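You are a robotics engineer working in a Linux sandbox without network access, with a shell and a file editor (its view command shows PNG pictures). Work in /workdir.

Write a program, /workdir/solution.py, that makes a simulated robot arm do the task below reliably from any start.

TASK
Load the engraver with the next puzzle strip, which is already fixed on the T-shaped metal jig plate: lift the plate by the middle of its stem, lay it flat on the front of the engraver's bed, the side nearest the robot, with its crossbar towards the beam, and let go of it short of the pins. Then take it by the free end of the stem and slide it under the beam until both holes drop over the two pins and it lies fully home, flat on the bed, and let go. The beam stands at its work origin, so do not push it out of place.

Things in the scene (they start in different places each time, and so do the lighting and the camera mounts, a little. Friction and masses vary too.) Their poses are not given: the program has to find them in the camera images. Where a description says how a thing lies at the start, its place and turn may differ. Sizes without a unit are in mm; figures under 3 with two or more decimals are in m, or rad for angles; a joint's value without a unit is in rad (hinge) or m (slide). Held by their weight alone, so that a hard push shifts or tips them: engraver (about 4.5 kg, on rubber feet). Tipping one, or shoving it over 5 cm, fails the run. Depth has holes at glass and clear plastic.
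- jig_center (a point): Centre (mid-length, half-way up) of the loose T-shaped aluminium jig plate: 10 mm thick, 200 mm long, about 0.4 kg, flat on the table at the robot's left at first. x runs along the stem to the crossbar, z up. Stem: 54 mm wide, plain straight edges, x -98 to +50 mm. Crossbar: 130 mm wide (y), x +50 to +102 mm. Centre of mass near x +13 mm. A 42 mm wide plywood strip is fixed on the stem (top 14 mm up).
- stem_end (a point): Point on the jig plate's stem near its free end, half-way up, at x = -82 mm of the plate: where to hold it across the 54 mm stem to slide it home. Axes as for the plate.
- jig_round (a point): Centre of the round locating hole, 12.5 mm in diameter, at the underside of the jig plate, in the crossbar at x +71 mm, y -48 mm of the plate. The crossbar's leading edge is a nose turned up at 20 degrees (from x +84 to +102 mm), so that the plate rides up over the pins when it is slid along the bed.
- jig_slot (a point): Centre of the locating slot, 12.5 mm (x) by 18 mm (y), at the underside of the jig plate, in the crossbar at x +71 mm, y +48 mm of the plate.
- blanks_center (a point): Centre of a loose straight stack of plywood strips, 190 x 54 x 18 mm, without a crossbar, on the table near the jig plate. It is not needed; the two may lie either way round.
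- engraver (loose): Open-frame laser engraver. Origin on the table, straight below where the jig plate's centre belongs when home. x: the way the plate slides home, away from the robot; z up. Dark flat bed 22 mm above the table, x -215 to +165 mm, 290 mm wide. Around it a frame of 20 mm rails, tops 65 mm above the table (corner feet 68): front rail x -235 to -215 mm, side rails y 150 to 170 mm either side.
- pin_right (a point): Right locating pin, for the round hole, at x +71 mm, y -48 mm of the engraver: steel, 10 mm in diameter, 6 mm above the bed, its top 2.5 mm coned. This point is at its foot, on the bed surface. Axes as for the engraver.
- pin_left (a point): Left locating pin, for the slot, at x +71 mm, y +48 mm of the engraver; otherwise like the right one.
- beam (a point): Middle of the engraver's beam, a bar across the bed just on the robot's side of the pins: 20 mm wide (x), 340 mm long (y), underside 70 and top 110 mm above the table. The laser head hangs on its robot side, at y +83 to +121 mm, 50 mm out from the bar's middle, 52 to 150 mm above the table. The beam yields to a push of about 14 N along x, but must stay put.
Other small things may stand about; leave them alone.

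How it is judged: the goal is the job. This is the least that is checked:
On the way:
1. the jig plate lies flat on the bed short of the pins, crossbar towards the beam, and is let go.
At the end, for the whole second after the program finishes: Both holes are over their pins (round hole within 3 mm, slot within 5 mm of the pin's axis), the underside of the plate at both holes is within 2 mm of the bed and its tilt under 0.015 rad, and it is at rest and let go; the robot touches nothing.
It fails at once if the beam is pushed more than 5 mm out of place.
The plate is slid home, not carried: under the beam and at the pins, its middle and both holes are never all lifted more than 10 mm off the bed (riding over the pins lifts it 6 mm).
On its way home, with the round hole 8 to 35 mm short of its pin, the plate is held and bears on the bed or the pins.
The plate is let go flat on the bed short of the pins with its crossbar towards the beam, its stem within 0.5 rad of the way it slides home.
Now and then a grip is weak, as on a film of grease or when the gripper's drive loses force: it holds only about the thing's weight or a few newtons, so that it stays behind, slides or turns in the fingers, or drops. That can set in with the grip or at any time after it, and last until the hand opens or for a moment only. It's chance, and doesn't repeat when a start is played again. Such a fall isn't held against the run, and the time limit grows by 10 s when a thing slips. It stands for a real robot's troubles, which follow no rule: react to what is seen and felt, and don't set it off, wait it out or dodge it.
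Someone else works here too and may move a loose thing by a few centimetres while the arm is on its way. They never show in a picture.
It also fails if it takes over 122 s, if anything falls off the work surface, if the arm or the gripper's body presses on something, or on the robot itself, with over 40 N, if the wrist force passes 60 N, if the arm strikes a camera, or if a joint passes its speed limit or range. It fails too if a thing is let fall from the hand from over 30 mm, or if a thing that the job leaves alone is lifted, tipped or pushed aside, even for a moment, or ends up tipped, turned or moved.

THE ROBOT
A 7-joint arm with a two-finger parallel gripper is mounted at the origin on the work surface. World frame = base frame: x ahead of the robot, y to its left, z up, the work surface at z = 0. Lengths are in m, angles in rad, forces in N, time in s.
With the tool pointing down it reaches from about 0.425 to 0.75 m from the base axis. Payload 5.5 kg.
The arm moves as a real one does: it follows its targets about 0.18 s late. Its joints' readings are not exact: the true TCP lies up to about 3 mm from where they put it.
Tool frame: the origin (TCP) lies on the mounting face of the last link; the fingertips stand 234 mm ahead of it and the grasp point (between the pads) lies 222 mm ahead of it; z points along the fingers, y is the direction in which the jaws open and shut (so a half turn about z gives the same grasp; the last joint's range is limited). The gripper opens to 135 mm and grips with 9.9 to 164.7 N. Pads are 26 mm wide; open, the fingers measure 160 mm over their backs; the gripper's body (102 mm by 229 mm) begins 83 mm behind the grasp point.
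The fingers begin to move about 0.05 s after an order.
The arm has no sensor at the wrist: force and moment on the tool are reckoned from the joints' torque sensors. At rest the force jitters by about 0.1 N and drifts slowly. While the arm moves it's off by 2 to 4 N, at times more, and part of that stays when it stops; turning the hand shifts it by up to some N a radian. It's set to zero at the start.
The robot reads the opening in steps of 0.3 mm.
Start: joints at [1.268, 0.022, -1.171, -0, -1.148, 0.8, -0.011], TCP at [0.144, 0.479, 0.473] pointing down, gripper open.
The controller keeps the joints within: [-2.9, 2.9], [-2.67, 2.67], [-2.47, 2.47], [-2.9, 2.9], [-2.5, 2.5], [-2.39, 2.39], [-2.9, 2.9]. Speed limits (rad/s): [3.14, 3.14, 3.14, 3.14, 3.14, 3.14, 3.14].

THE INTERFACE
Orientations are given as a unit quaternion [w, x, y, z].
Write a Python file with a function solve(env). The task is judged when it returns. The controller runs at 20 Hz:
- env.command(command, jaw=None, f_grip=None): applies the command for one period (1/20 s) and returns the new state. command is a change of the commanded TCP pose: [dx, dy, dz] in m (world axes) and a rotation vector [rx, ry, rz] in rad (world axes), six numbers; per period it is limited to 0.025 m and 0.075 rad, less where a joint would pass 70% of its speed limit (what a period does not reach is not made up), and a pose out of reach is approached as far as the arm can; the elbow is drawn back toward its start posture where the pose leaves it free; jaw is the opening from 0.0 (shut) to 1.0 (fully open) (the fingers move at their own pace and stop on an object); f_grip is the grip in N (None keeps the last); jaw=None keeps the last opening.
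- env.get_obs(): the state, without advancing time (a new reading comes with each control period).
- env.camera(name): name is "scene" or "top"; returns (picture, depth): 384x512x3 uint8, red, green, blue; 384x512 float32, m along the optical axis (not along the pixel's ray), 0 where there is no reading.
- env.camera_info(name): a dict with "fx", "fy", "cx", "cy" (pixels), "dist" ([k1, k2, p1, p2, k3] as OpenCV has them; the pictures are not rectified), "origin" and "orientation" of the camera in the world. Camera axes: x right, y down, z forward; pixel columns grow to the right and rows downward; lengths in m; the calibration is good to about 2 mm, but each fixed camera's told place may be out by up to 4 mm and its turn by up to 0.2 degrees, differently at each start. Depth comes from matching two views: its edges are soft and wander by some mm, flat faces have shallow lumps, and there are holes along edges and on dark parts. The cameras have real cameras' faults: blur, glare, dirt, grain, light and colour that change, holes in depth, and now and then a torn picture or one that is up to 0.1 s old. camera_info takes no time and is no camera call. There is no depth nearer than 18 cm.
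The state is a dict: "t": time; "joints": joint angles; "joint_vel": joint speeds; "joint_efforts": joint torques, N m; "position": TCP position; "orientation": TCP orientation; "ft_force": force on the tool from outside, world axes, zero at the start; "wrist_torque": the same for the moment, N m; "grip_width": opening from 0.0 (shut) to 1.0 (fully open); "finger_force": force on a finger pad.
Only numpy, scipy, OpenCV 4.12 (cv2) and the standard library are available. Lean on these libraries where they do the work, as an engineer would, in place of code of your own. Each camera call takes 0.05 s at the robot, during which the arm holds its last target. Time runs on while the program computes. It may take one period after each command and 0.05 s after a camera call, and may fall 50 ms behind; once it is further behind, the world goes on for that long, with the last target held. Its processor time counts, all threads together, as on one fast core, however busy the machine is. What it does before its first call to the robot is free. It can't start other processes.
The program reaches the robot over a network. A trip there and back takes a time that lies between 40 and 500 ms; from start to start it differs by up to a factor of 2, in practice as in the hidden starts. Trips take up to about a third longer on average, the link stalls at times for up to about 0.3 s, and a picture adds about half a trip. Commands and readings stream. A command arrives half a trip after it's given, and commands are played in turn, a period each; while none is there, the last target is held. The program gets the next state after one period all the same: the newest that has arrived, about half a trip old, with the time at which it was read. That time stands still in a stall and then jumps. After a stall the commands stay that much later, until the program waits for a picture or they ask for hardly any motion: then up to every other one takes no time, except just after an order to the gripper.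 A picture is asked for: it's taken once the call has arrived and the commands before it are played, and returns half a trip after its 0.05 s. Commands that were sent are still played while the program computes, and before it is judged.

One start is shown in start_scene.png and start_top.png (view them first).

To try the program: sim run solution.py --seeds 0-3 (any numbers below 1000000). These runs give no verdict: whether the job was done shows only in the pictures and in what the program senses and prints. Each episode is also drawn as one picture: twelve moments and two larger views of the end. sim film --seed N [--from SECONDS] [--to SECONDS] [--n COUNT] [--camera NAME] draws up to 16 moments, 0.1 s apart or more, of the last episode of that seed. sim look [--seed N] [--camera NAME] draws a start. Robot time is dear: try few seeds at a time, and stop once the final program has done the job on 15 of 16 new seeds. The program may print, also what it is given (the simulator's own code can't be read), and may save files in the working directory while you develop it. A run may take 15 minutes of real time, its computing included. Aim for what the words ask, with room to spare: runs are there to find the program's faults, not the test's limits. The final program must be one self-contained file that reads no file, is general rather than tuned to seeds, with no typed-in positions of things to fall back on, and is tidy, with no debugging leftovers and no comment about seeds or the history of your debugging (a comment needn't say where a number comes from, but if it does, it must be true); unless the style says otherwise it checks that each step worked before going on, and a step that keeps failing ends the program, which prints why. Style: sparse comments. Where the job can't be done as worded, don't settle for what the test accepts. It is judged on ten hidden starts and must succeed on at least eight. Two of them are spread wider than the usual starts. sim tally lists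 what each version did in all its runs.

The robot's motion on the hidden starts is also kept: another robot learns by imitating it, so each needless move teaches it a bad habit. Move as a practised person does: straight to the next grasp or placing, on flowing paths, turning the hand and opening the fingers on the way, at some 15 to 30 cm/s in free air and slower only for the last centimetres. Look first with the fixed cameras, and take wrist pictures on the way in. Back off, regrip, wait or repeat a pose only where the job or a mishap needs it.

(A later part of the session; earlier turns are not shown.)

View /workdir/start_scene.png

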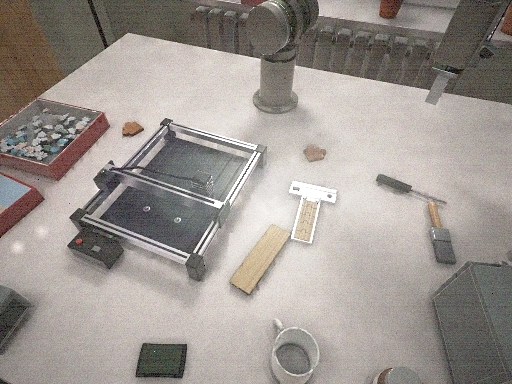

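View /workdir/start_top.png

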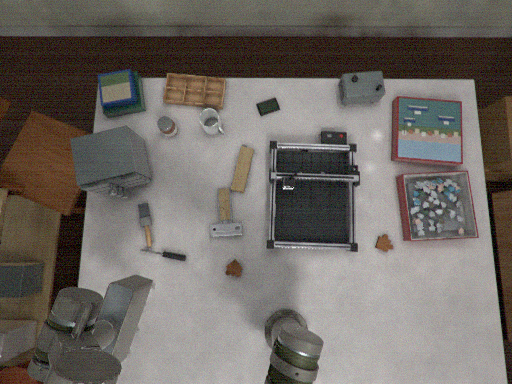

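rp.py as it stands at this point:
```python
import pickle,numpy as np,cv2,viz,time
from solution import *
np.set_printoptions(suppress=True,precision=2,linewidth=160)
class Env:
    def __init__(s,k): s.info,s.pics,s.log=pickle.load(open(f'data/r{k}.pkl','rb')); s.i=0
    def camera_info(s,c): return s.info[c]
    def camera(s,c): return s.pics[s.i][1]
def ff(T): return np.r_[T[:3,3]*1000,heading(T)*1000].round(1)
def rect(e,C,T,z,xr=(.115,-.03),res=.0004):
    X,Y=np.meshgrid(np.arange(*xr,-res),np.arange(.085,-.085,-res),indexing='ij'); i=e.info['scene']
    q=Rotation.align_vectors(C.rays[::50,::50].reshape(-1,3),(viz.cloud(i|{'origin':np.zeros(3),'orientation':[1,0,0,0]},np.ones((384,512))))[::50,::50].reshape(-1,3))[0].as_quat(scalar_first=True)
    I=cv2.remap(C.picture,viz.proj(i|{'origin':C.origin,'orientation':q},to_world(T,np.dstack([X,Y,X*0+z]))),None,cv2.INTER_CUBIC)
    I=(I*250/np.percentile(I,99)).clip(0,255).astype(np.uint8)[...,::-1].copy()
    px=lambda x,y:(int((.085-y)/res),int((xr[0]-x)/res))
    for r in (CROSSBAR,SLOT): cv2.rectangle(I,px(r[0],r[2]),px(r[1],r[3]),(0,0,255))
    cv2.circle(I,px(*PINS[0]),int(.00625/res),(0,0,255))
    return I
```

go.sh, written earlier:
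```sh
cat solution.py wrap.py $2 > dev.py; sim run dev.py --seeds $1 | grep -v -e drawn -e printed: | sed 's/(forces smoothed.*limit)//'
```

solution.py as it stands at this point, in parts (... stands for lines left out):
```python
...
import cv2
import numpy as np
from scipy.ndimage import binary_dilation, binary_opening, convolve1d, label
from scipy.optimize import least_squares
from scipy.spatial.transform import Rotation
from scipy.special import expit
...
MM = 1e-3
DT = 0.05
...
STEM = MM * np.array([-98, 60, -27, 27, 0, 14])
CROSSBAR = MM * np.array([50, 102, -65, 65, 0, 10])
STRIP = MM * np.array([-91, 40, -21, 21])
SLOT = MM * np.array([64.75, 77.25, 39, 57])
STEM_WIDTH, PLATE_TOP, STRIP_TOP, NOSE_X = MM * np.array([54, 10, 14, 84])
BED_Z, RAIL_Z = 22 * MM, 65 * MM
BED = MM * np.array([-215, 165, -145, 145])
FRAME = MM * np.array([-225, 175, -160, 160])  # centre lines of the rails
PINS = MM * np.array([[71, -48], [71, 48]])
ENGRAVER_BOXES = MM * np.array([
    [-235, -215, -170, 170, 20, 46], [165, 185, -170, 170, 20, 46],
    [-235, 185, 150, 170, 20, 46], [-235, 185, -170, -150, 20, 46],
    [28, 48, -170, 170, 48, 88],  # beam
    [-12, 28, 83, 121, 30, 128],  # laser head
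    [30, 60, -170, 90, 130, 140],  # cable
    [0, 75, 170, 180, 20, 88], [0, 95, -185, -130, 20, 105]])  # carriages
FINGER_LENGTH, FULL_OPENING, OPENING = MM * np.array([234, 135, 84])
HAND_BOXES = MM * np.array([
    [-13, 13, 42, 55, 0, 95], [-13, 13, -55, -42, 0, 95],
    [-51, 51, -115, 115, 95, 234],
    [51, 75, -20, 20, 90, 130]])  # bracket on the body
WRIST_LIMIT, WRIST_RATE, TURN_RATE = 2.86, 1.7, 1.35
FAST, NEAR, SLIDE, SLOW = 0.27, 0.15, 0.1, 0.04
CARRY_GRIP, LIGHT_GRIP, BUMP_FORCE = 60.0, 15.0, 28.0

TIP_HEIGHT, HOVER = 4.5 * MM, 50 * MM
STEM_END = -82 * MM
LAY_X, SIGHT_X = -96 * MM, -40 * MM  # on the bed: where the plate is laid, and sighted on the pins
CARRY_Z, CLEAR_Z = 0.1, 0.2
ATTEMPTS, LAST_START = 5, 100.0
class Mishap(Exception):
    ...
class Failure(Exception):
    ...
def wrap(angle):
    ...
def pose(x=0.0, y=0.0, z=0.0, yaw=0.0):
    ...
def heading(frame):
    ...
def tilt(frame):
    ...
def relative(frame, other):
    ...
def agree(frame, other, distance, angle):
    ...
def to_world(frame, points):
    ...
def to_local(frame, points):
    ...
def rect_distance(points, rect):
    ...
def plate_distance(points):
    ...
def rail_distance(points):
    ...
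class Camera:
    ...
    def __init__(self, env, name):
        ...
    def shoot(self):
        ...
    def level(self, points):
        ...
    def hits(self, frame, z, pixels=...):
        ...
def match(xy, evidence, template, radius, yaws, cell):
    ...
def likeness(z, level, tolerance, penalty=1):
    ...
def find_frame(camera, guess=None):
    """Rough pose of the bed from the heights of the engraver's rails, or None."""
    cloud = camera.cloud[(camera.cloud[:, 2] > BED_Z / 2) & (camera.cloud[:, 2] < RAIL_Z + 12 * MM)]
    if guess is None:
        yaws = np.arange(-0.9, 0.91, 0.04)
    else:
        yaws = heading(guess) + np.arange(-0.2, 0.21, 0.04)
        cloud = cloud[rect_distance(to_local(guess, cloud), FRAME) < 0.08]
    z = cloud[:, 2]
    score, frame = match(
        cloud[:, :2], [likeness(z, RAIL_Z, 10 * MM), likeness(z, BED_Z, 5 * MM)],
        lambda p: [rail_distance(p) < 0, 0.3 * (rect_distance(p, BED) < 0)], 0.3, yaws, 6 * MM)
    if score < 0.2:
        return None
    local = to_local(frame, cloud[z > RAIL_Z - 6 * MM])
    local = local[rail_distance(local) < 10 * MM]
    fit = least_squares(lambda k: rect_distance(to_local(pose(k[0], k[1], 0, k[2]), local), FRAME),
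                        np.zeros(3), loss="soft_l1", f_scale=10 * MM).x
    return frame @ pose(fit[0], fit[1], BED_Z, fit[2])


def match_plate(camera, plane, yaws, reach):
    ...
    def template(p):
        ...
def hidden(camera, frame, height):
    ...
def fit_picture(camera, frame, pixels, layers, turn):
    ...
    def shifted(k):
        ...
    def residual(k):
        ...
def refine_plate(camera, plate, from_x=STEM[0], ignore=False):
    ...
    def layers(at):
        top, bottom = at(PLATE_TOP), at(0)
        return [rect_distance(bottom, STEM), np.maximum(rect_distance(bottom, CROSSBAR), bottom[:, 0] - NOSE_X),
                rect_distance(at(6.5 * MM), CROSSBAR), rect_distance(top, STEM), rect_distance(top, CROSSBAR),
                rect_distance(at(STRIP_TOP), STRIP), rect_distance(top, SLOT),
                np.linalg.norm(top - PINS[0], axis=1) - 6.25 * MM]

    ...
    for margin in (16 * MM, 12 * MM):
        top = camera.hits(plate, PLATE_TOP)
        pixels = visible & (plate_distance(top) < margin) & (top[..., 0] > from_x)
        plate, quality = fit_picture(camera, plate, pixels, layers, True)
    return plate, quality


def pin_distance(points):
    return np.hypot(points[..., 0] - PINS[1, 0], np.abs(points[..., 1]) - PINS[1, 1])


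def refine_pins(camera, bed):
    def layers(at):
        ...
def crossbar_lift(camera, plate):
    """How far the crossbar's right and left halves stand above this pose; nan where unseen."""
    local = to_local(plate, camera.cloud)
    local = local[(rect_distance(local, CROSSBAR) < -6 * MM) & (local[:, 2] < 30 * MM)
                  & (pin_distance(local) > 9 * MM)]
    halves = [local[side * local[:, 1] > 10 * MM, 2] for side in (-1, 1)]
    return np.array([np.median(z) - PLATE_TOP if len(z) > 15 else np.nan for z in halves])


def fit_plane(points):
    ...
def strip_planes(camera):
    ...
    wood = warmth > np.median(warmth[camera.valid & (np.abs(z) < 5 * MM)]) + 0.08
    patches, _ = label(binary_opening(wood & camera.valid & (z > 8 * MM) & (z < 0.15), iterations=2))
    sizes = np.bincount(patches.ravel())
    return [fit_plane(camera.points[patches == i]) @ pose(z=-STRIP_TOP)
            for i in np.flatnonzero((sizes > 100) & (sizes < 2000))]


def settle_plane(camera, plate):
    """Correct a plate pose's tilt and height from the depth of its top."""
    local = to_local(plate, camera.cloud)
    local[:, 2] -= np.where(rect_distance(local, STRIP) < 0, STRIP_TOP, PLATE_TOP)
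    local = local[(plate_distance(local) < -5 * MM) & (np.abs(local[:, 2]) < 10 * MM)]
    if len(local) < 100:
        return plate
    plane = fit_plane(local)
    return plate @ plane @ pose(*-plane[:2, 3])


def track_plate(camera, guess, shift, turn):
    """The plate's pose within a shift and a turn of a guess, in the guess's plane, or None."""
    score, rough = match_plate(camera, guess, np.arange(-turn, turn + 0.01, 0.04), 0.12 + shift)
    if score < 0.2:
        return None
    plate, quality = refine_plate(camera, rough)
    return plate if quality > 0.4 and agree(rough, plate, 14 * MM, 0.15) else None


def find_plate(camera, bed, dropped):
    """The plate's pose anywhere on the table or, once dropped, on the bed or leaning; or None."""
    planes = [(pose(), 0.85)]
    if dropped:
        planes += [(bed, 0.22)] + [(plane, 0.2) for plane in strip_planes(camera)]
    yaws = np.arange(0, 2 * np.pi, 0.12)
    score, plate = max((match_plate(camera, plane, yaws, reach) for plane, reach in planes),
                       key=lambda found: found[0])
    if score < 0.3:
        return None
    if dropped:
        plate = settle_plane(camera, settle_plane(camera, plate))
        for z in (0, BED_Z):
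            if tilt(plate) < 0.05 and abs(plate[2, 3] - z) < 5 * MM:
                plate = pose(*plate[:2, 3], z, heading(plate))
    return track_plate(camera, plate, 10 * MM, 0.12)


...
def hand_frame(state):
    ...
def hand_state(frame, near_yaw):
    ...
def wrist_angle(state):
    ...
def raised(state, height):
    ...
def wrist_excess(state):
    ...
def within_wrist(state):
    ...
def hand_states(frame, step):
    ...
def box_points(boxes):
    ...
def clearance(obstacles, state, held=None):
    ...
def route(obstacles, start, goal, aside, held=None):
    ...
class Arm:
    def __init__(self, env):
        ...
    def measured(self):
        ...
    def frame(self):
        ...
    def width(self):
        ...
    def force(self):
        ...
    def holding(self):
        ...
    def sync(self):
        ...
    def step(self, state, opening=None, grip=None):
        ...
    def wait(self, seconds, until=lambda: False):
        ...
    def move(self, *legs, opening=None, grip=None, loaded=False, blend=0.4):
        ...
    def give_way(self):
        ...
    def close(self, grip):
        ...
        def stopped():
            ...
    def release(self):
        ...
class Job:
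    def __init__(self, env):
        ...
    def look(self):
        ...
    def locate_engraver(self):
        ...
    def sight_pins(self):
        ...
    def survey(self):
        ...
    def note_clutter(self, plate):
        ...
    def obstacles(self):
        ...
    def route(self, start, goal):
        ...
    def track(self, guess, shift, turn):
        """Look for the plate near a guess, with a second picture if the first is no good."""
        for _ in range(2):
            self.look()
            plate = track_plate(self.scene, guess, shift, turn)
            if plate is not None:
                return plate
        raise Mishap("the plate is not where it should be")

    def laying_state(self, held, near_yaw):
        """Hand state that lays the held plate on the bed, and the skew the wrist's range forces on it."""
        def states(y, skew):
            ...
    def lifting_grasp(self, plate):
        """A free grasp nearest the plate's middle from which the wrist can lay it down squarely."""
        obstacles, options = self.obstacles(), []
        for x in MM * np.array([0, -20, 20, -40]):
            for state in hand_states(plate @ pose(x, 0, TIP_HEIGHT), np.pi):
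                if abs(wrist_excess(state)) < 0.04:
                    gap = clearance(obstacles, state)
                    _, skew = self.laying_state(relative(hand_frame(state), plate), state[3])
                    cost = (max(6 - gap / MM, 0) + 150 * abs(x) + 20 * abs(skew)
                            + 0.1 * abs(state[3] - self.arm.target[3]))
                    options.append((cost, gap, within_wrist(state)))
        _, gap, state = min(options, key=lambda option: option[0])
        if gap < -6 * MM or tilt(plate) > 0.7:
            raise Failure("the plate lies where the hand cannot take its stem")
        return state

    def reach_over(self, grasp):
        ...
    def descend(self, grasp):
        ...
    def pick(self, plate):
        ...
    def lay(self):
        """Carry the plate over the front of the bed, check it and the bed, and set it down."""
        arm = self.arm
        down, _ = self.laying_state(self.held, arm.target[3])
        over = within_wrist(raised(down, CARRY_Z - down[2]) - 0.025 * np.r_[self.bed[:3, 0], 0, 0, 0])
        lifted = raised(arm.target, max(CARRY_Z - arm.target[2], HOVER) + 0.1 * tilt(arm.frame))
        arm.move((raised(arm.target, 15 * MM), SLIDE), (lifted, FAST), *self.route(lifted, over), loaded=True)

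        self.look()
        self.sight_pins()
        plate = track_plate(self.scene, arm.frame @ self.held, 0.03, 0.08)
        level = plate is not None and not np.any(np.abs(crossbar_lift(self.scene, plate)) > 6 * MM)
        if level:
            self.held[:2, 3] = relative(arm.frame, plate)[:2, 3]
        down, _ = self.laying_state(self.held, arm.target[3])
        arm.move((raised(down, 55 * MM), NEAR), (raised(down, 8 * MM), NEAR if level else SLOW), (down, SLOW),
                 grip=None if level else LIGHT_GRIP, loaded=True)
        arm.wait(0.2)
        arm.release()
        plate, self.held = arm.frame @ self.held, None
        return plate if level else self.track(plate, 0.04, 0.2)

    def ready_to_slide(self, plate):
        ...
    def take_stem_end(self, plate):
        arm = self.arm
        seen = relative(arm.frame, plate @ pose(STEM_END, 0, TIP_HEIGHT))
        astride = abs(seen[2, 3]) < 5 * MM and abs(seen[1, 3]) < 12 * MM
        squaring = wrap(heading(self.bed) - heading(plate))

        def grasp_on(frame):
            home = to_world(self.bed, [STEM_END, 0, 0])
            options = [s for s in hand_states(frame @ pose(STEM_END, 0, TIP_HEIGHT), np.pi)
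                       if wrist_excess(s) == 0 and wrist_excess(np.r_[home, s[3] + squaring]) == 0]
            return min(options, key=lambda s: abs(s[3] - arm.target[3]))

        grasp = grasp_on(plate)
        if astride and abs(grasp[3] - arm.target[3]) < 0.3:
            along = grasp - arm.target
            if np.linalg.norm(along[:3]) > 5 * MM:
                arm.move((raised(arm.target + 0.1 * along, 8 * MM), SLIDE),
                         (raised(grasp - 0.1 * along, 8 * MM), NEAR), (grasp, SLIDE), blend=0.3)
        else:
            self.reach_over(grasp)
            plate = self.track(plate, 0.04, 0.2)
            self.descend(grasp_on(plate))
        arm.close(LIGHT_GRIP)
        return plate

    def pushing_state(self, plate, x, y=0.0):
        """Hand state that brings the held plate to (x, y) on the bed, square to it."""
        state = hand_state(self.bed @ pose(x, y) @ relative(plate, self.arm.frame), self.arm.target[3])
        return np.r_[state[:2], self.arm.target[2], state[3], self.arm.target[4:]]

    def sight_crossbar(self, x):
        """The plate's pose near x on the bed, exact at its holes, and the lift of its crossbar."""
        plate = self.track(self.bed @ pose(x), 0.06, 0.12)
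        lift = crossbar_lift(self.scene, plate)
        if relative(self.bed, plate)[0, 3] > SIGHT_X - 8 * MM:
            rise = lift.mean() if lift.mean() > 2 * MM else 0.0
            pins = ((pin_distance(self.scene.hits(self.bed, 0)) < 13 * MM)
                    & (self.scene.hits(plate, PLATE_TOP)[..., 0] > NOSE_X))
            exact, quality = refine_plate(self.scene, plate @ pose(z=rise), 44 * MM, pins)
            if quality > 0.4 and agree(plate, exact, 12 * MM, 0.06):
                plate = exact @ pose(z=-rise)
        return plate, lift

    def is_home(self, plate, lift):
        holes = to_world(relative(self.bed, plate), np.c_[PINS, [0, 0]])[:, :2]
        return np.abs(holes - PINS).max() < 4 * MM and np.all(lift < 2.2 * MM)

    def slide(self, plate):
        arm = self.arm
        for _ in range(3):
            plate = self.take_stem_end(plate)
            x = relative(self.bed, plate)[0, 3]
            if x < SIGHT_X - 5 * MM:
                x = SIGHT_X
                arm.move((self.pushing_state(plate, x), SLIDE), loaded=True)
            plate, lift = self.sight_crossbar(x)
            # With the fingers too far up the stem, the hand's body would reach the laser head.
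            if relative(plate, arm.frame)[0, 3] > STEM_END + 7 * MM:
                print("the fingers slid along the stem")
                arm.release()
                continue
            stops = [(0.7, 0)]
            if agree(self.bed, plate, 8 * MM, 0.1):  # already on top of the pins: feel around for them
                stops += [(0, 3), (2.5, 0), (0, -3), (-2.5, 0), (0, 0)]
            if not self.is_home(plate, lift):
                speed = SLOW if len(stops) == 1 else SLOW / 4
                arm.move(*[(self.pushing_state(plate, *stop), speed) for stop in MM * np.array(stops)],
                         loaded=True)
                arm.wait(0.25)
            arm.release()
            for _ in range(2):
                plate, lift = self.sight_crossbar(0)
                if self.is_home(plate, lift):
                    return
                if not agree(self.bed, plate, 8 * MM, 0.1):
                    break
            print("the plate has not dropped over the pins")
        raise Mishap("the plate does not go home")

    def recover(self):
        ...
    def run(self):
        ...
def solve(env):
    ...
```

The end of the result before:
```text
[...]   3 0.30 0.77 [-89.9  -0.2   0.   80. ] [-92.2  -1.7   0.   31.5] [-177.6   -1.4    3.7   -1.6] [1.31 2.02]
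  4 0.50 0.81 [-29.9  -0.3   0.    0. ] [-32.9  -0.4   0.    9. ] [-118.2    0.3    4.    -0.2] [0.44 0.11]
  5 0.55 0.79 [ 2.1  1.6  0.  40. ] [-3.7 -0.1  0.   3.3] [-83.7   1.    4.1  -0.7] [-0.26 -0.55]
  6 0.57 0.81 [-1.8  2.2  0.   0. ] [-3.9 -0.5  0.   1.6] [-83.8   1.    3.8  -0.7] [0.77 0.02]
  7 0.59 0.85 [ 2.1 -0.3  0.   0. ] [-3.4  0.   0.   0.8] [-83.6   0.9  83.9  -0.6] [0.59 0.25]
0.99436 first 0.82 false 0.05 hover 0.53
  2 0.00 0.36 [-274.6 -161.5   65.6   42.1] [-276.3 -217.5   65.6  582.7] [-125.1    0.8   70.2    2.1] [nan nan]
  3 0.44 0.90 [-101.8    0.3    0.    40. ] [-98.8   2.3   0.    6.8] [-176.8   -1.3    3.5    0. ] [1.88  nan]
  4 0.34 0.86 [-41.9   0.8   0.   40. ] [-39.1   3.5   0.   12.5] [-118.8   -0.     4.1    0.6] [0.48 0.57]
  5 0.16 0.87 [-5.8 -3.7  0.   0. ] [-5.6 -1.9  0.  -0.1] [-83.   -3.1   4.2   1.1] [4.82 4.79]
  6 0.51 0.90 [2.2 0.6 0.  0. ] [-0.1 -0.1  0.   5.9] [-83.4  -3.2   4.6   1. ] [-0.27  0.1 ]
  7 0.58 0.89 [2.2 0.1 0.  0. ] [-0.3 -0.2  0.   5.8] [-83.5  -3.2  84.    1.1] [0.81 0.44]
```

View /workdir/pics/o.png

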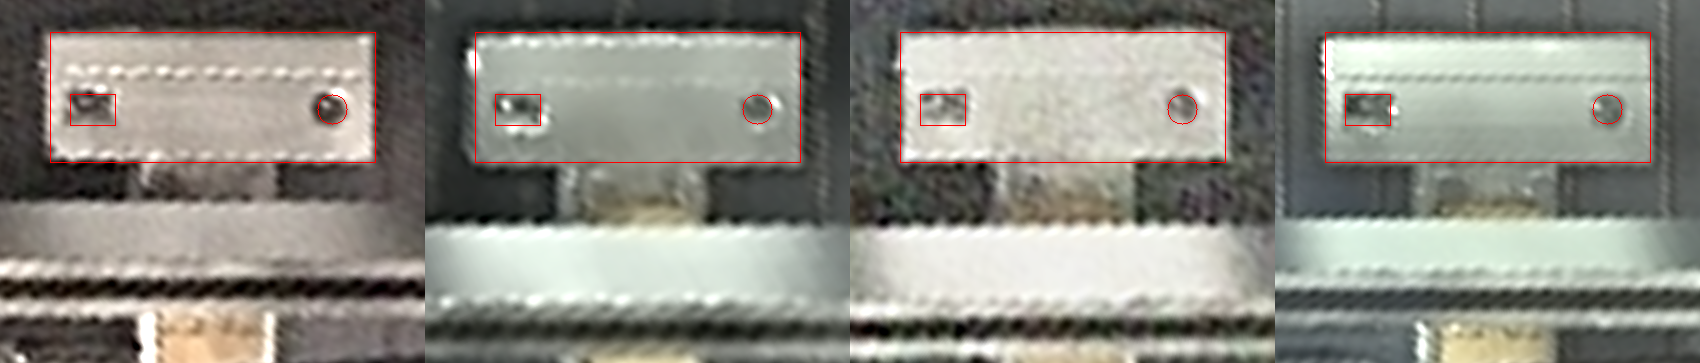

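```bash
cd /workdir; cat > t8.py <<'E'
from rp import *
import sys
def hand(o):
    t=pose(*o['position']); t[:3,:3]=Rotation.from_quat(o['orientation'],scalar_first=True).as_matrix(); return t@pose(z=.234)@np.diag([-1,1,-1,1])
for k in sys.argv[1:]:
    e=Env(k); C=Camera(e,'scene'); C.shoot(); e.i=2
    C.shoot(); H=hand(e.pics[e.i][2]); G=H@pose(0,0,-.0045,0 if H[0,0]>0 else np.pi)
    L=to_local(G,C.cloud)*1000; L=L[abs(L[:,2]-5)<25]
    g=lambda *r:np.median(L[rect_distance(L,r)<0,2])
    print(k,np.array([g(-40,-10,-12,12)-14,g(-10,10,-12,12)-14,g(10,30,-12,12)-14,g(58,75,-30,30)-10,g(75,94,-30,30)-10,g(58,94,-58,-20)-10,g(58,94,20,58)-10]),tilt(H))
    w=[(round(o['t'],1),round(o['grip_width']*135,1)) for c,j,f,o in e.log[:e.pics[2][3]] if o['grip_width']<.42]
    print('    ',[a for a,b in zip(w,[(0,0)]+w) if a[1]!=b[1]])
E
python3 t8.py 1.00297 1.02084 1.00149 1.00383 1.02002 1.01690 1.00698 0.99436 2>/dev/null; sim film --seed 6 --from 7 --to 14.5 --n 12
```

```text
1.00297 [ 0.98 -1.3  -2.64 -7.68 -9.07 -8.42 -9.7 ] 0.0011429414961460721
     [(6.6, 53.1), (9.3, 53.4), (9.4, 52.5)]
1.02084 [3.05 0.09 1.77 1.46 1.05 1.7  2.18] 0.0007221049843884641
     [(6.2, 54.0), (6.2, 53.1)]
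1.00149 [3.03 0.99 0.97 2.09 1.78 1.01 2.03] 0.0013218033470276981
     [(6.9, 53.4), (6.9, 53.1)]
1.00383 [3.27 2.87 3.59 3.16 2.84 3.09 2.66] 0.002232442680998334
     [(6.3, 53.4)]
1.02002 [4.52 3.57 2.85 4.41 4.45 3.34 4.21] 0.0017144163716934007
     [(15.7, 53.7), (15.7, 53.4)]
1.01690 [5.78 6.02 4.43 4.55 5.67 4.   4.29] 0.0008696196674807006
     [(13.9, 53.4)]
1.00698 [ 5.2   4.11  2.61 -0.42 -1.74 -1.58 -1.41] 0.0007616861127883828
     [(15.7, 53.4)]
0.99436 [7.73 6.75 6.55 5.69 6.06 5.32 4.79] 0.0007385328839348462
     [(13.9, 53.4)]
picture: /workdir/pics/part_0_6.png
```

```bash
cd /workdir; cat > ed.py <<'E'
def edit(*pairs):
    s=open('solution.py').read()
    for a,b in pairs:
        assert s.count(a)==1,(s.count(a),a)
        s=s.replace(a,b)
    open('solution.py','w').write(s)
E
python3 - <<'E'
from ed import edit
edit(('''                rect_distance(at(6.5 * MM), CROSSBAR), rect_distance(top, STEM), rect_distance(top, CROSSBAR),
''','''                rect_distance(top, STEM),
                np.minimum(rect_distance(top, CROSSBAR), rect_distance(at(PLATE_TOP - MM), CROSSBAR)),
'''),
('''    if score < 0.2:
        return None
    plate, quality''','''    if score < 0.1 or not agree(guess, rough, 1.5 * shift + 4 * MM, np.pi):
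        return None
    plate, quality'''),
("agree(rough, plate, 14 * MM, 0.15)","agree(rough, plate, 16 * MM, 0.15)"),
("    if score < 0.3:\n","    if score < (0.15 if dropped else 0.3):\n"),
('''                    _, skew = self.laying_state''','''                    down, skew = self.laying_state'''),
("+ 0.1 * abs(state[3] - self.arm.target[3]))","+ 0.2 * abs(wrist_angle(down)) + 0.1 * abs(state[3] - self.arm.target[3]))"),
('''        plate = track_plate(self.scene, arm.frame @ self.held, 0.03, 0.08)
        level = plate is not None and not np.any(np.abs(crossbar_lift(self.scene, plate)) > 6 * MM)
        if level:
            self.held[:2, 3] = relative(arm.frame, plate)[:2, 3]
        down, _ = self.laying_state(self.held, arm.target[3])
        arm.move((raised(down, 55 * MM), NEAR), (raised(down, 8 * MM), NEAR if level else SLOW), (down, SLOW),
                 grip=None if level else LIGHT_GRIP, loaded=True)
        arm.wait(0.2)
        arm.release()
        plate, self.held = arm.frame @ self.held, None
        return plate if level else self.track(plate, 0.04, 0.2)
''','''        seen = self.sight_in_hand()
        if seen is not None:
            self.held[:2, 3] = relative(arm.frame, self.along_fingers(seen))[:2, 3]
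        droop = 0.4 if seen is None else min(tilt(seen), 0.4)
        down, _ = self.laying_state(self.held, arm.target[3])
        grip = None
        if droop > 0.05:  # a light grip lets it swivel flat as it lands
            down, grip = raised(down, 2 * MM), LIGHT_GRIP
        arm.move((raised(down, 55 * MM), NEAR), (raised(down, 8 * MM + 0.1 * droop), NEAR), (down, SLOW),
                 grip=grip, loaded=True)
        arm.wait(0.2)
        arm.release()
        plate, self.held = arm.frame @ self.held, None
        return plate if droop < 0.2 else self.track(plate, 0.04, 0.2)

    def sight_in_hand(self):
        for pitch in (0, 0.15, 0.3, -0.15):
            guess = self.arm.frame @ self.held @ hand_frame([0, 0, 0, 0, 0, pitch])
            plate = track_plate(self.scene, settle_plane(self.scene, guess), 0.03, 0.08)
            if plate is not None:
                return plate
        return None

    def along_fingers(self, plate):
        """The plate as seen, turned about its holes into line with the fingers that hold it."""
        turn = wrap(2 * heading(relative(plate, self.arm.frame))) / 2
        return plate @ pose(PINS[0, 0], yaw=turn) @ pose(-PINS[0, 0])
'''),
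('''    local = to_local(plate, camera.cloud)
    local[:, 2] -= np.where(rect_distance(local, STRIP) < 0, STRIP_TOP, PLATE_TOP)
    local = local[(plate_distance(local) < -5 * MM) & (np.abs(local[:, 2]) < 10 * MM)]
    if len(local) < 100:
        return plate
    plane = fit_plane(local)
    return plate @ plane @ pose(*-plane[:2, 3])
''','''    for _ in range(2):
        local = to_local(plate, camera.cloud)
        local[:, 2] -= np.where(rect_distance(local, STRIP) < 0, STRIP_TOP, PLATE_TOP)
        local = local[(plate_distance(local) < -7 * MM) & (np.abs(local[:, 2]) < 10 * MM)]
        if len(local) > 100:
            plane = fit_plane(local)
            plate = plate @ plane @ pose(*-plane[:2, 3])
    return plate
'''),
("settle_plane(camera, settle_plane(camera, plate))","settle_plane(camera, plate)"),
('''        grasp = grasp_on(plate)
''','''        # Fingers that have just let go are centred on the stem better than the camera can tell.
        aside = relative(plate, arm.frame)[1, 3]
        grasp = grasp_on(plate @ pose(0, aside) if astride and abs(aside) < 7 * MM else plate)
'''),
('''    def pushing_state(self, plate, x, y=0.0):
        """Hand state that brings the held plate to (x, y) on the bed, square to it."""
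        state = hand_state(self.bed @ pose(x, y) @ relative(plate, self.arm.frame), self.arm.target[3])
        return np.r_[state[:2], self.arm.target[2], state[3], self.arm.target[4:]]
''','''    def pushing_state(self, plate, x, y, rise):
        """Hand state that brings the held plate to (x, y) on the bed, square to it."""
        target = self.arm.target
        state = hand_state(self.bed @ pose(x, y) @ relative(self.along_fingers(plate), self.arm.frame), target[3])
        return np.r_[state[:2], target[2] + rise, state[3], target[4:]]
'''),
("plate = self.track(self.bed @ pose(x), 0.06, 0.12)","plate = self.track(self.bed @ pose(x, 0, 1.5 * MM), 0.06, 0.12) @ pose(z=-1.5 * MM)"),
("self.pushing_state(plate, x), SLIDE","self.pushing_state(plate, x, 0, 0.4 * MM), SLIDE"),
('''                arm.move(*[(self.pushing_state(plate, *stop), speed)''','''                rise = np.clip((arm.force[2] - BEARING_FORCE) / ARM_STIFFNESS, -0.5 * MM, MM)
                arm.move(*[(self.pushing_state(plate, *stop, rise), speed)'''),
("CARRY_GRIP, LIGHT_GRIP, BUMP_FORCE = 60.0, 15.0, 28.0","CARRY_GRIP, LIGHT_GRIP, BEARING_FORCE, BUMP_FORCE = 60.0, 13.0, 4.0, 30.0\nARM_STIFFNESS = 20 / MM"),
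("< 4 * MM and np.all(lift","< 5 * MM and np.all(lift"),
)
E
cat > t9.py <<'E'
from rp import *
for k,i,j in (('1.00297',7,8),('1.02084',3,4),('1.00149',3,4),('1.00383',3,4),('1.02002',4,6),('1.01690',4,6),('1.00698',4,6),('0.99436',4,6)):
    e=Env(k); C=Camera(e,'scene'); C.shoot(); bed,q=refine_pins(C,find_frame(C)); e.i=j; C.shoot(); h=pose(.071)
    print(k,*[ff(relative(bed@h,refine_plate(C,bed@pose(*d),.044)[0]@h)) for d in ((-.004,-.003),(.004,.004))])
E
python3 t9.py; sh go.sh 6-11
```

```text
1.00297 [ -0.4   1.4   0.  -12.6] [ -0.4   1.4   0.  -11.9]
1.02084 [-0.5 -0.2  0.  -1.9] [-0.5 -0.2  0.  -1.8]
1.00149 [ 0.7 -0.9  0.  10.6] [ 0.7 -0.9  0.  10.6]
1.00383 [-0.8 -0.   0.  -9. ] [-0.7 -0.1  0.  -9.1]
1.02002 [ 1.1  0.5  0.  -5. ] [ 1.1  0.5  0.  -4.9]
1.01690 [ 0.1 -0.6  0.  -2.7] [ 0.1 -0.6  0.  -2.8]
1.00698 [-0.7  0.6  0.   3.9] [-0.7  0.6  0.   4.1]
0.99436 [-0.4 -0.1  0.   1. ] [-0.4 -0.1  0.   1. ]
seed 6: ran (22.95 s, 1.68 s of it while the program computed)
  peaks : {'wrist_N': 12.02, 'joint_speed': 0.35}
    1.64 survey [  442.4   231.2     0.  -2568.4] [ 639.6 -135.3   22.    57.4]
    6.67 pick [   -0.      0.     -4.5 -3141.6] j7 -0.099 [-1.04 -1.93  4.1 ]
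    13.04 lay [-96.  -0.   0.   0.] [   -5.3    -0.7    -4.5 -3141.6] pins 3 [0.08 0.03]
    17.05 sight_crossbar [-39.9  -3.5   0.   15.2] [0.63 0.69] hand [ -82.1    4.2    4.5 3126. ]
    20.15 sight_crossbar [ 0.3  0.7  0.  -5.8] [ 0.16 -0.51] hand [  -81.9     1.2     4.5 -3136.7]
    the plate is home
    key 1.00297
seed 7: ran (22.13 s, 1.64 s of it while the program computed)
  peaks : {'wrist_N': 8.46, 'joint_speed': 0.38}
    1.57 survey [ 451.9  280.8    0.  2395. ] [ 649.2  -78.1   22.  -171.8]
    6.60 pick [ 0.   0.  -4.5  0. ] j7 -1.847 [-2.13  1.29  2.13]
    12.11 lay [-96.   0.   0.   0.] [-2.8  5.  -4.5 -0. ] pins 3 [0.02 0.01]
    16.29 sight_crossbar [-41.2  -1.8   0.   -5.9] [0.24 1.03] hand [-80.5  -5.7   4.6   5.2]
    19.40 sight_crossbar [ 0.3 -0.2  0.   1.3] [0.12 0.09] hand [-79.7  -4.1   4.4  -1.9]
    the plate is home
    key 0.99436
seed 8: ran (22.57 s, 1.82 s of it while the program computed)
  peaks : {'wrist_N': 11.27, 'joint_speed': 0.4}; upsets: ['jig was moved 16 mm at 3.8 s']
    1.78 survey [ 447.4  345.6    0.  2461.1] [ 579.1 -150.7   22.  -143.7]
    6.95 pick [ 0.   0.  -4.5  0. ] j7 -1.805 [4.59 0.17 0.47]
    12.50 lay [-96.   0.   0.  -0.] [ 4.1  2.4 -4.5 -0. ] pins 3 [0.03 0.02]
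    16.68 sight_crossbar [-41.2  -5.6   0.   -3.1] [ 0.27 -0.16] hand [-81.    0.8   4.3   1.8]
    19.80 sight_crossbar [0.7 0.3 0.  4.9] [-0.12  0.29] hand [-80.8   1.5   4.5  -5.6]
    the plate is home
    key 1.03233
seed 9: ran (22.39 s, 1.77 s of it while the program computed)
  peaks : {'wrist_N': 15.25, 'joint_speed': 0.42}; upsets: ['jig was moved 22 mm at 3.5 s']
    1.78 survey [ 401.3  288.8    0.  2476.8] [ 605.8 -189.3   22.  -109.3]
    6.67 pick [ 0.   0.  -4.5  0. ] j7 -1.855 [-3.72  0.69 14.29]
    12.28 lay [-96.  -0.   0.  -0.] [ 0.1  1.5 -4.5 -0. ] pins 3 [0.07 0.05]
    16.52 sight_crossbar [-41.1  -2.3   0.   -2.2] [-0.03  0.32] hand [-81.   -0.7   4.7   1.4]
    19.67 sight_crossbar [ 0.5 -0.1  0.   2.7] [-0.22 -0.55] hand [-80.8   0.1   4.3  -2.6]
    the plate is home
    key 1.01026
seed 10: ran (21.31 s, 1.74 s of it while the program computed)
  peaks : {'wrist_N': 6.79, 'joint_speed': 0.54}
    1.57 survey [  464.6   431.4     0.  -2940.7] [ 652.2 -133.5   22.  -134. ]
    6.21 pick [ 0.   0.  -4.5  0. ] j7 -2.607 [ 1.52 -1.86  2.33]
    12.13 lay [-96.   0.   0.  -0.] [10.7  5.  -4.5 -0. ] pins 3 [0.03 0.03]
    15.85 sight_crossbar [-41.8  -1.5   0.   -8.3] [-0.09  0.75] hand [-80.   -5.5   4.2   7. ]
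    18.77 sight_crossbar [ 1.  -0.2  0.   7.2] [ 0.55 -0.41] hand [-80.5  -3.2   3.7  -7.4]
    the plate is home
    key 1.00503
seed 11: ran (22.59 s, 1.73 s of it while the program computed)
  peaks : {'wrist_N': 13.68, 'joint_speed': 0.33}
    1.64 survey [ 653.2  199.9    0.  2550.3] [ 550.5 -160.1   22.    90.3]
    7.12 pick [ 0.   0.  -4.5  0. ] j7 -2.266 [0.13 0.81 1.99]
    13.11 lay [-96.   0.   0.  -0.] [ 4.  -2.4 -4.5  0. ] pins 3 [0.19 0.06]
    16.94 sight_crossbar [-45.8  -0.6   0.   10.1] [0.4  0.71] hand [-76.4   4.1   4.2 -10.8]
    20.02 sight_crossbar [-0.7 -0.1  0.   6.1] [-0.95 -0.27] hand [-75.    3.7   3.8  -5.8]
    the plate is home
    key 0.99659
6 run
```

```bash
cd /workdir; python3 - <<'E'
from ed import edit
edit(('''def pin_distance(''','''def refine_crossbar(camera, plate, ignore=False):
    """Fit the crossbar alone, which places the holes best against the dark bed."""
    exact, quality = refine_plate(camera, plate, CROSSBAR[0] - 6 * MM, ignore)
    return exact if quality > 0.4 and agree(plate, exact, 12 * MM, 0.06) else plate


def pin_distance('''),
('''            exact, quality = refine_plate(self.scene, plate @ pose(z=rise), 44 * MM, pins)
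            if quality > 0.4 and agree(plate, exact, 12 * MM, 0.06):
                plate = exact @ pose(z=-rise)
''','''            plate = refine_crossbar(self.scene, plate @ pose(z=rise), pins) @ pose(z=-rise)
'''),
('''0.03, 0.08)
            if plate is not None:
                return plate
''','''0.03, 0.08)
            if plate is not None:
                return refine_crossbar(self.scene, plate)
'''),("SIGHT_X - 8 * MM","SIGHT_X - 12 * MM"),("STEM_END + 7 * MM","STEM_END + 9 * MM"))
E
cat > inj.py <<'E'

_plan={'1.00149':(1,16,'drop'),'1.00383':(1,45,'drop'),'1.02084':(1,62,'drop'),'1.02002':(1,70,'drop'),'1.01690':(2,24,'loose'),'1.00698':(2,46,'loose')}
_cmd=_Wrap.command
def _c(s,c,jaw=None,f_grip=None):
    global WRIST_LIMIT
    k='%.5f'%s.info['scene']['origin'][0]
    if k=='1.00297': WRIST_LIMIT=2.58
    if jaw==0: s.n=getattr(s,'n',0)+1; s.k=len(s.log)
    if k in _plan and getattr(s,'n',0)==_plan[k][0]:
        d=len(s.log)-s.k-_plan[k][1]
        if d==0: jaw=(.064 if _plan[k][2]=='drop' else .0555)/.135; say('INJECT',_plan[k])
        if d==4 and _plan[k][2]=='drop': jaw=0.0
    return _cmd(s,c,jaw,f_grip)
_Wrap.command=_c
E
sh go.sh 0-6 inj.py; ls -t pics | head -8
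```

```text
seed 0: ran (22.99 s, 1.83 s of it while the program computed)
  peaks : {'wrist_N': 22.93, 'joint_speed': 0.53}
    1.73 survey [  474.3   260.8     0.  -3053.9] [527.9 -77.6  22.    7.6]
    6.84 INJECT (1, 16, 'drop')
    6.93 pick [ 0.   0.  -4.5  0. ] j7 -2.736 [-6.35 -4.24  1.97]
    12.92 lay [-96.   0.   0.  -0.] [ 7.3  0.6 -4.5  0. ] pins 3 [0.11 0.08]
    17.09 sight_crossbar [-43.1  -5.9   0.    2.3] [0.92 0.13] hand [-81.3   1.8   4.3  -5.4]
    20.29 sight_crossbar [1.1 1.  0.  1.7] [-0.39 -0.21] hand [-78.8   2.5   5.1   0.8]
    the plate is home
    key 1.00149
seed 1: ran (32.87 s, 4.12 s of it while the program computed)
  peaks : {'wrist_N': 11.21, 'joint_speed': 0.48}
    1.61 survey [ 398.2  357.1    0.  2614.9] [656.6 -27.   22.  -48. ]
    6.37 pick [-0.   0.  -4.5  0. ] j7 -1.897 [-0.18  4.88  2.73]
    7.67 INJECT (1, 45, 'drop')
    the plate slipped out of the fingers; trying again
    13.11 recover [-233.2  279.9  -22.  2004.3] 0.0
    17.79 pick [ 0.   0.  -4.5  0. ] j7 -1.433 [2.07 2.66 2.1 ]
    22.85 lay [-96.  -0.   0.   0.] [ 4.9 -0.5 -4.5 -0. ] pins 4 [0.18 0.03]
    26.96 sight_crossbar [-40.6  -4.8   0.   -5.1] [ 0.32 -0.05] hand [-81.2   3.2   4.7   3.1]
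    30.12 sight_crossbar [ 0.8  0.6  0.  -5.5] [0.32 0.65] hand [-81.1   2.4   4.6   5.8]
    the plate is home
    key 1.00383
seed 2: ran (31.69 s, 4.08 s of it while the program computed)
  peaks : {'wrist_N': 27.06, 'joint_speed': 0.5}; upsets: ['jig was moved 19 mm at 3.3 s']
    1.51 survey [  565.7   384.7     0.  -3047.4] [ 552.5 -145.2   22.    50.1]
    6.40 pick [ 0.   0.  -4.5  0. ] j7 -2.679 [0.59 0.14 2.8 ]
    8.77 INJECT (1, 62, 'drop')
    the plate slipped out of the fingers; trying again
    13.49 recover [-152.2  342.3  -22.  1271.8] 0.0
    17.92 pick [-0.   0.  -4.5  0. ] j7 -0.886 [-1.05 -1.35  3.58]
    22.69 lay [-96.   0.   0.  -0.] [-2.1  3.6 -4.5  0. ] pins 4 [0.25 0.07]
    26.32 sight_crossbar [-40.8  -6.4   0.  -10.9] [0.42 0.03] hand [-83.5  -2.4   4.5   6.5]
    29.21 sight_crossbar [  1.4   0.4   0.  -10. ] [ 0.29 -0.16] hand [-81.4  -1.3   5.   12.4]
    the plate is home
    key 1.02084
seed 3: ran (27.09 s, 3.87 s of it while the program computed)
  peaks : {'wrist_N': 23.48, 'joint_speed': 0.44}; upsets: ['jig was moved 25 mm at 2.9 s']
    1.69 survey [ 440.3  426.4    0.  2596.6] [ 543.9 -102.7   22.  -100.6]
    6.64 pick [ 0.   0.  -4.5  0. ] j7 -1.793 [-1.02 -0.11  0.91]
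    9.20 INJECT (1, 70, 'drop')
    the plate slipped out of the fingers; trying again
    14.91 recover [-110.6   35.9    0.   140. ] 0.0
    21.20 sight_crossbar [-40.9   8.5   0.    1.4] [-0.25  0.75] hand [-80.4  -5.    1.9   5.9]
    24.40 sight_crossbar [-0.7 -0.6  0.   2.6] [-0.63 -0.37] hand [-78.7  -6.1   5.4  -9.5]
    the plate is home
    key 1.02002
seed 4: ran (25.08 s, 1.72 s of it while the program computed)
  peaks : {'wrist_N': 18.93, 'joint_speed': 0.52}
    1.49 survey [ 425.8  289.5    0.  2957.7] [ 573.1 -119.5   22.    37.2]
    6.23 pick [ 0.   0.  -4.5  0. ] j7 -2.374 [ 3.51 -0.15  0.34]
    11.88 lay [-96.  -0.   0.  -0.] [ 2.2 -0.2 -4.5  0. ] pins 3 [0.11 0.03]
    14.06 INJECT (2, 24, 'loose')
    15.68 sight_crossbar [-88.5  -3.4   0.   -8.9] [1.69 4.13] hand [-33.4   1.3   4.4   7.7]
    the fingers slid along the stem
    19.43 sight_crossbar [-43.4  -3.5   0.   -8.3] [ 0.45 -0.36] hand [-81.7   1.2   5.    5.6]
    22.50 sight_crossbar [ 1.   0.9  0.  -8.4] [0.23 0.64] hand [-78.8   2.3   5.2  11.3]
    the plate is home
    key 1.01690
seed 5: ran (25.9 s, 1.97 s of it while the program computed)
  peaks : {'wrist_N': 15.01, 'joint_speed': 0.48}
    1.48 survey [ 446.9  260.4    0.  2853.5] [597.  -50.1  22.  -78.7]
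    6.08 pick [-0.   0.  -4.5  0. ] j7 -2.337 [-0.17 -3.49  1.34]
    11.58 lay [-96.  -0.   0.   0.] [ 8.7  0.5 -4.5 -0. ] pins 3 [0.13 0.26]
    15.25 sight_crossbar [-41.6  -3.1   0.  -13.6] [-0.16  0.73] hand [-80.1  -2.1   4.2  10.6]
    15.55 INJECT (2, 46, 'loose')
    18.16 sight_crossbar [-37.3  -1.    0.   -6.1] [0.56 0.44] hand [-41.8   0.6   4.3   7.2]
    the plate has not dropped over the pins
    20.57 sight_crossbar [-38.   -1.4   0.  -23.8] [0.72 0.87] hand [-81.3  -1.6   4.7  18.1]
    23.37 sight_crossbar [-0.7 -1.1  0.  -5. ] [-0.4  -0.07] hand [-80.2   1.    4.5   3.7]
    the plate is home
    key 1.00698
seed 6: stopped at 22.69 s: the force at the wrist passed 60 N (22.69 s, 1.68 s of it while the program computed)
  peaks : {'wrist_N': 60.16, 'joint_speed': 0.44}
    1.70 survey [  442.4   231.2     0.  -2568.4] [ 639.6 -135.3   22.    57.4]
    6.81 pick [    0.      0.     -4.5 -3141.6] j7 -0.096 [-1.53 -2.16  5.65]
    13.01 lay [-96.  -17.4   0.  248.6] [   -6.      0.6    -4.5 -3141.6] pins 3 [0.14 0.1 ]
    21.51 sight_crossbar [-42.5  -6.9   0.    8.8] [1.07 0.85] hand [-81.4   3.8   1.6 -14.3]
    key 1.00297
7 run
film_33_6.png
film_33_5.png
film_33_4.png
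film_33_3.png
film_33_2.png
film_33_1.png
film_33_0.png
film_26_11.png
```

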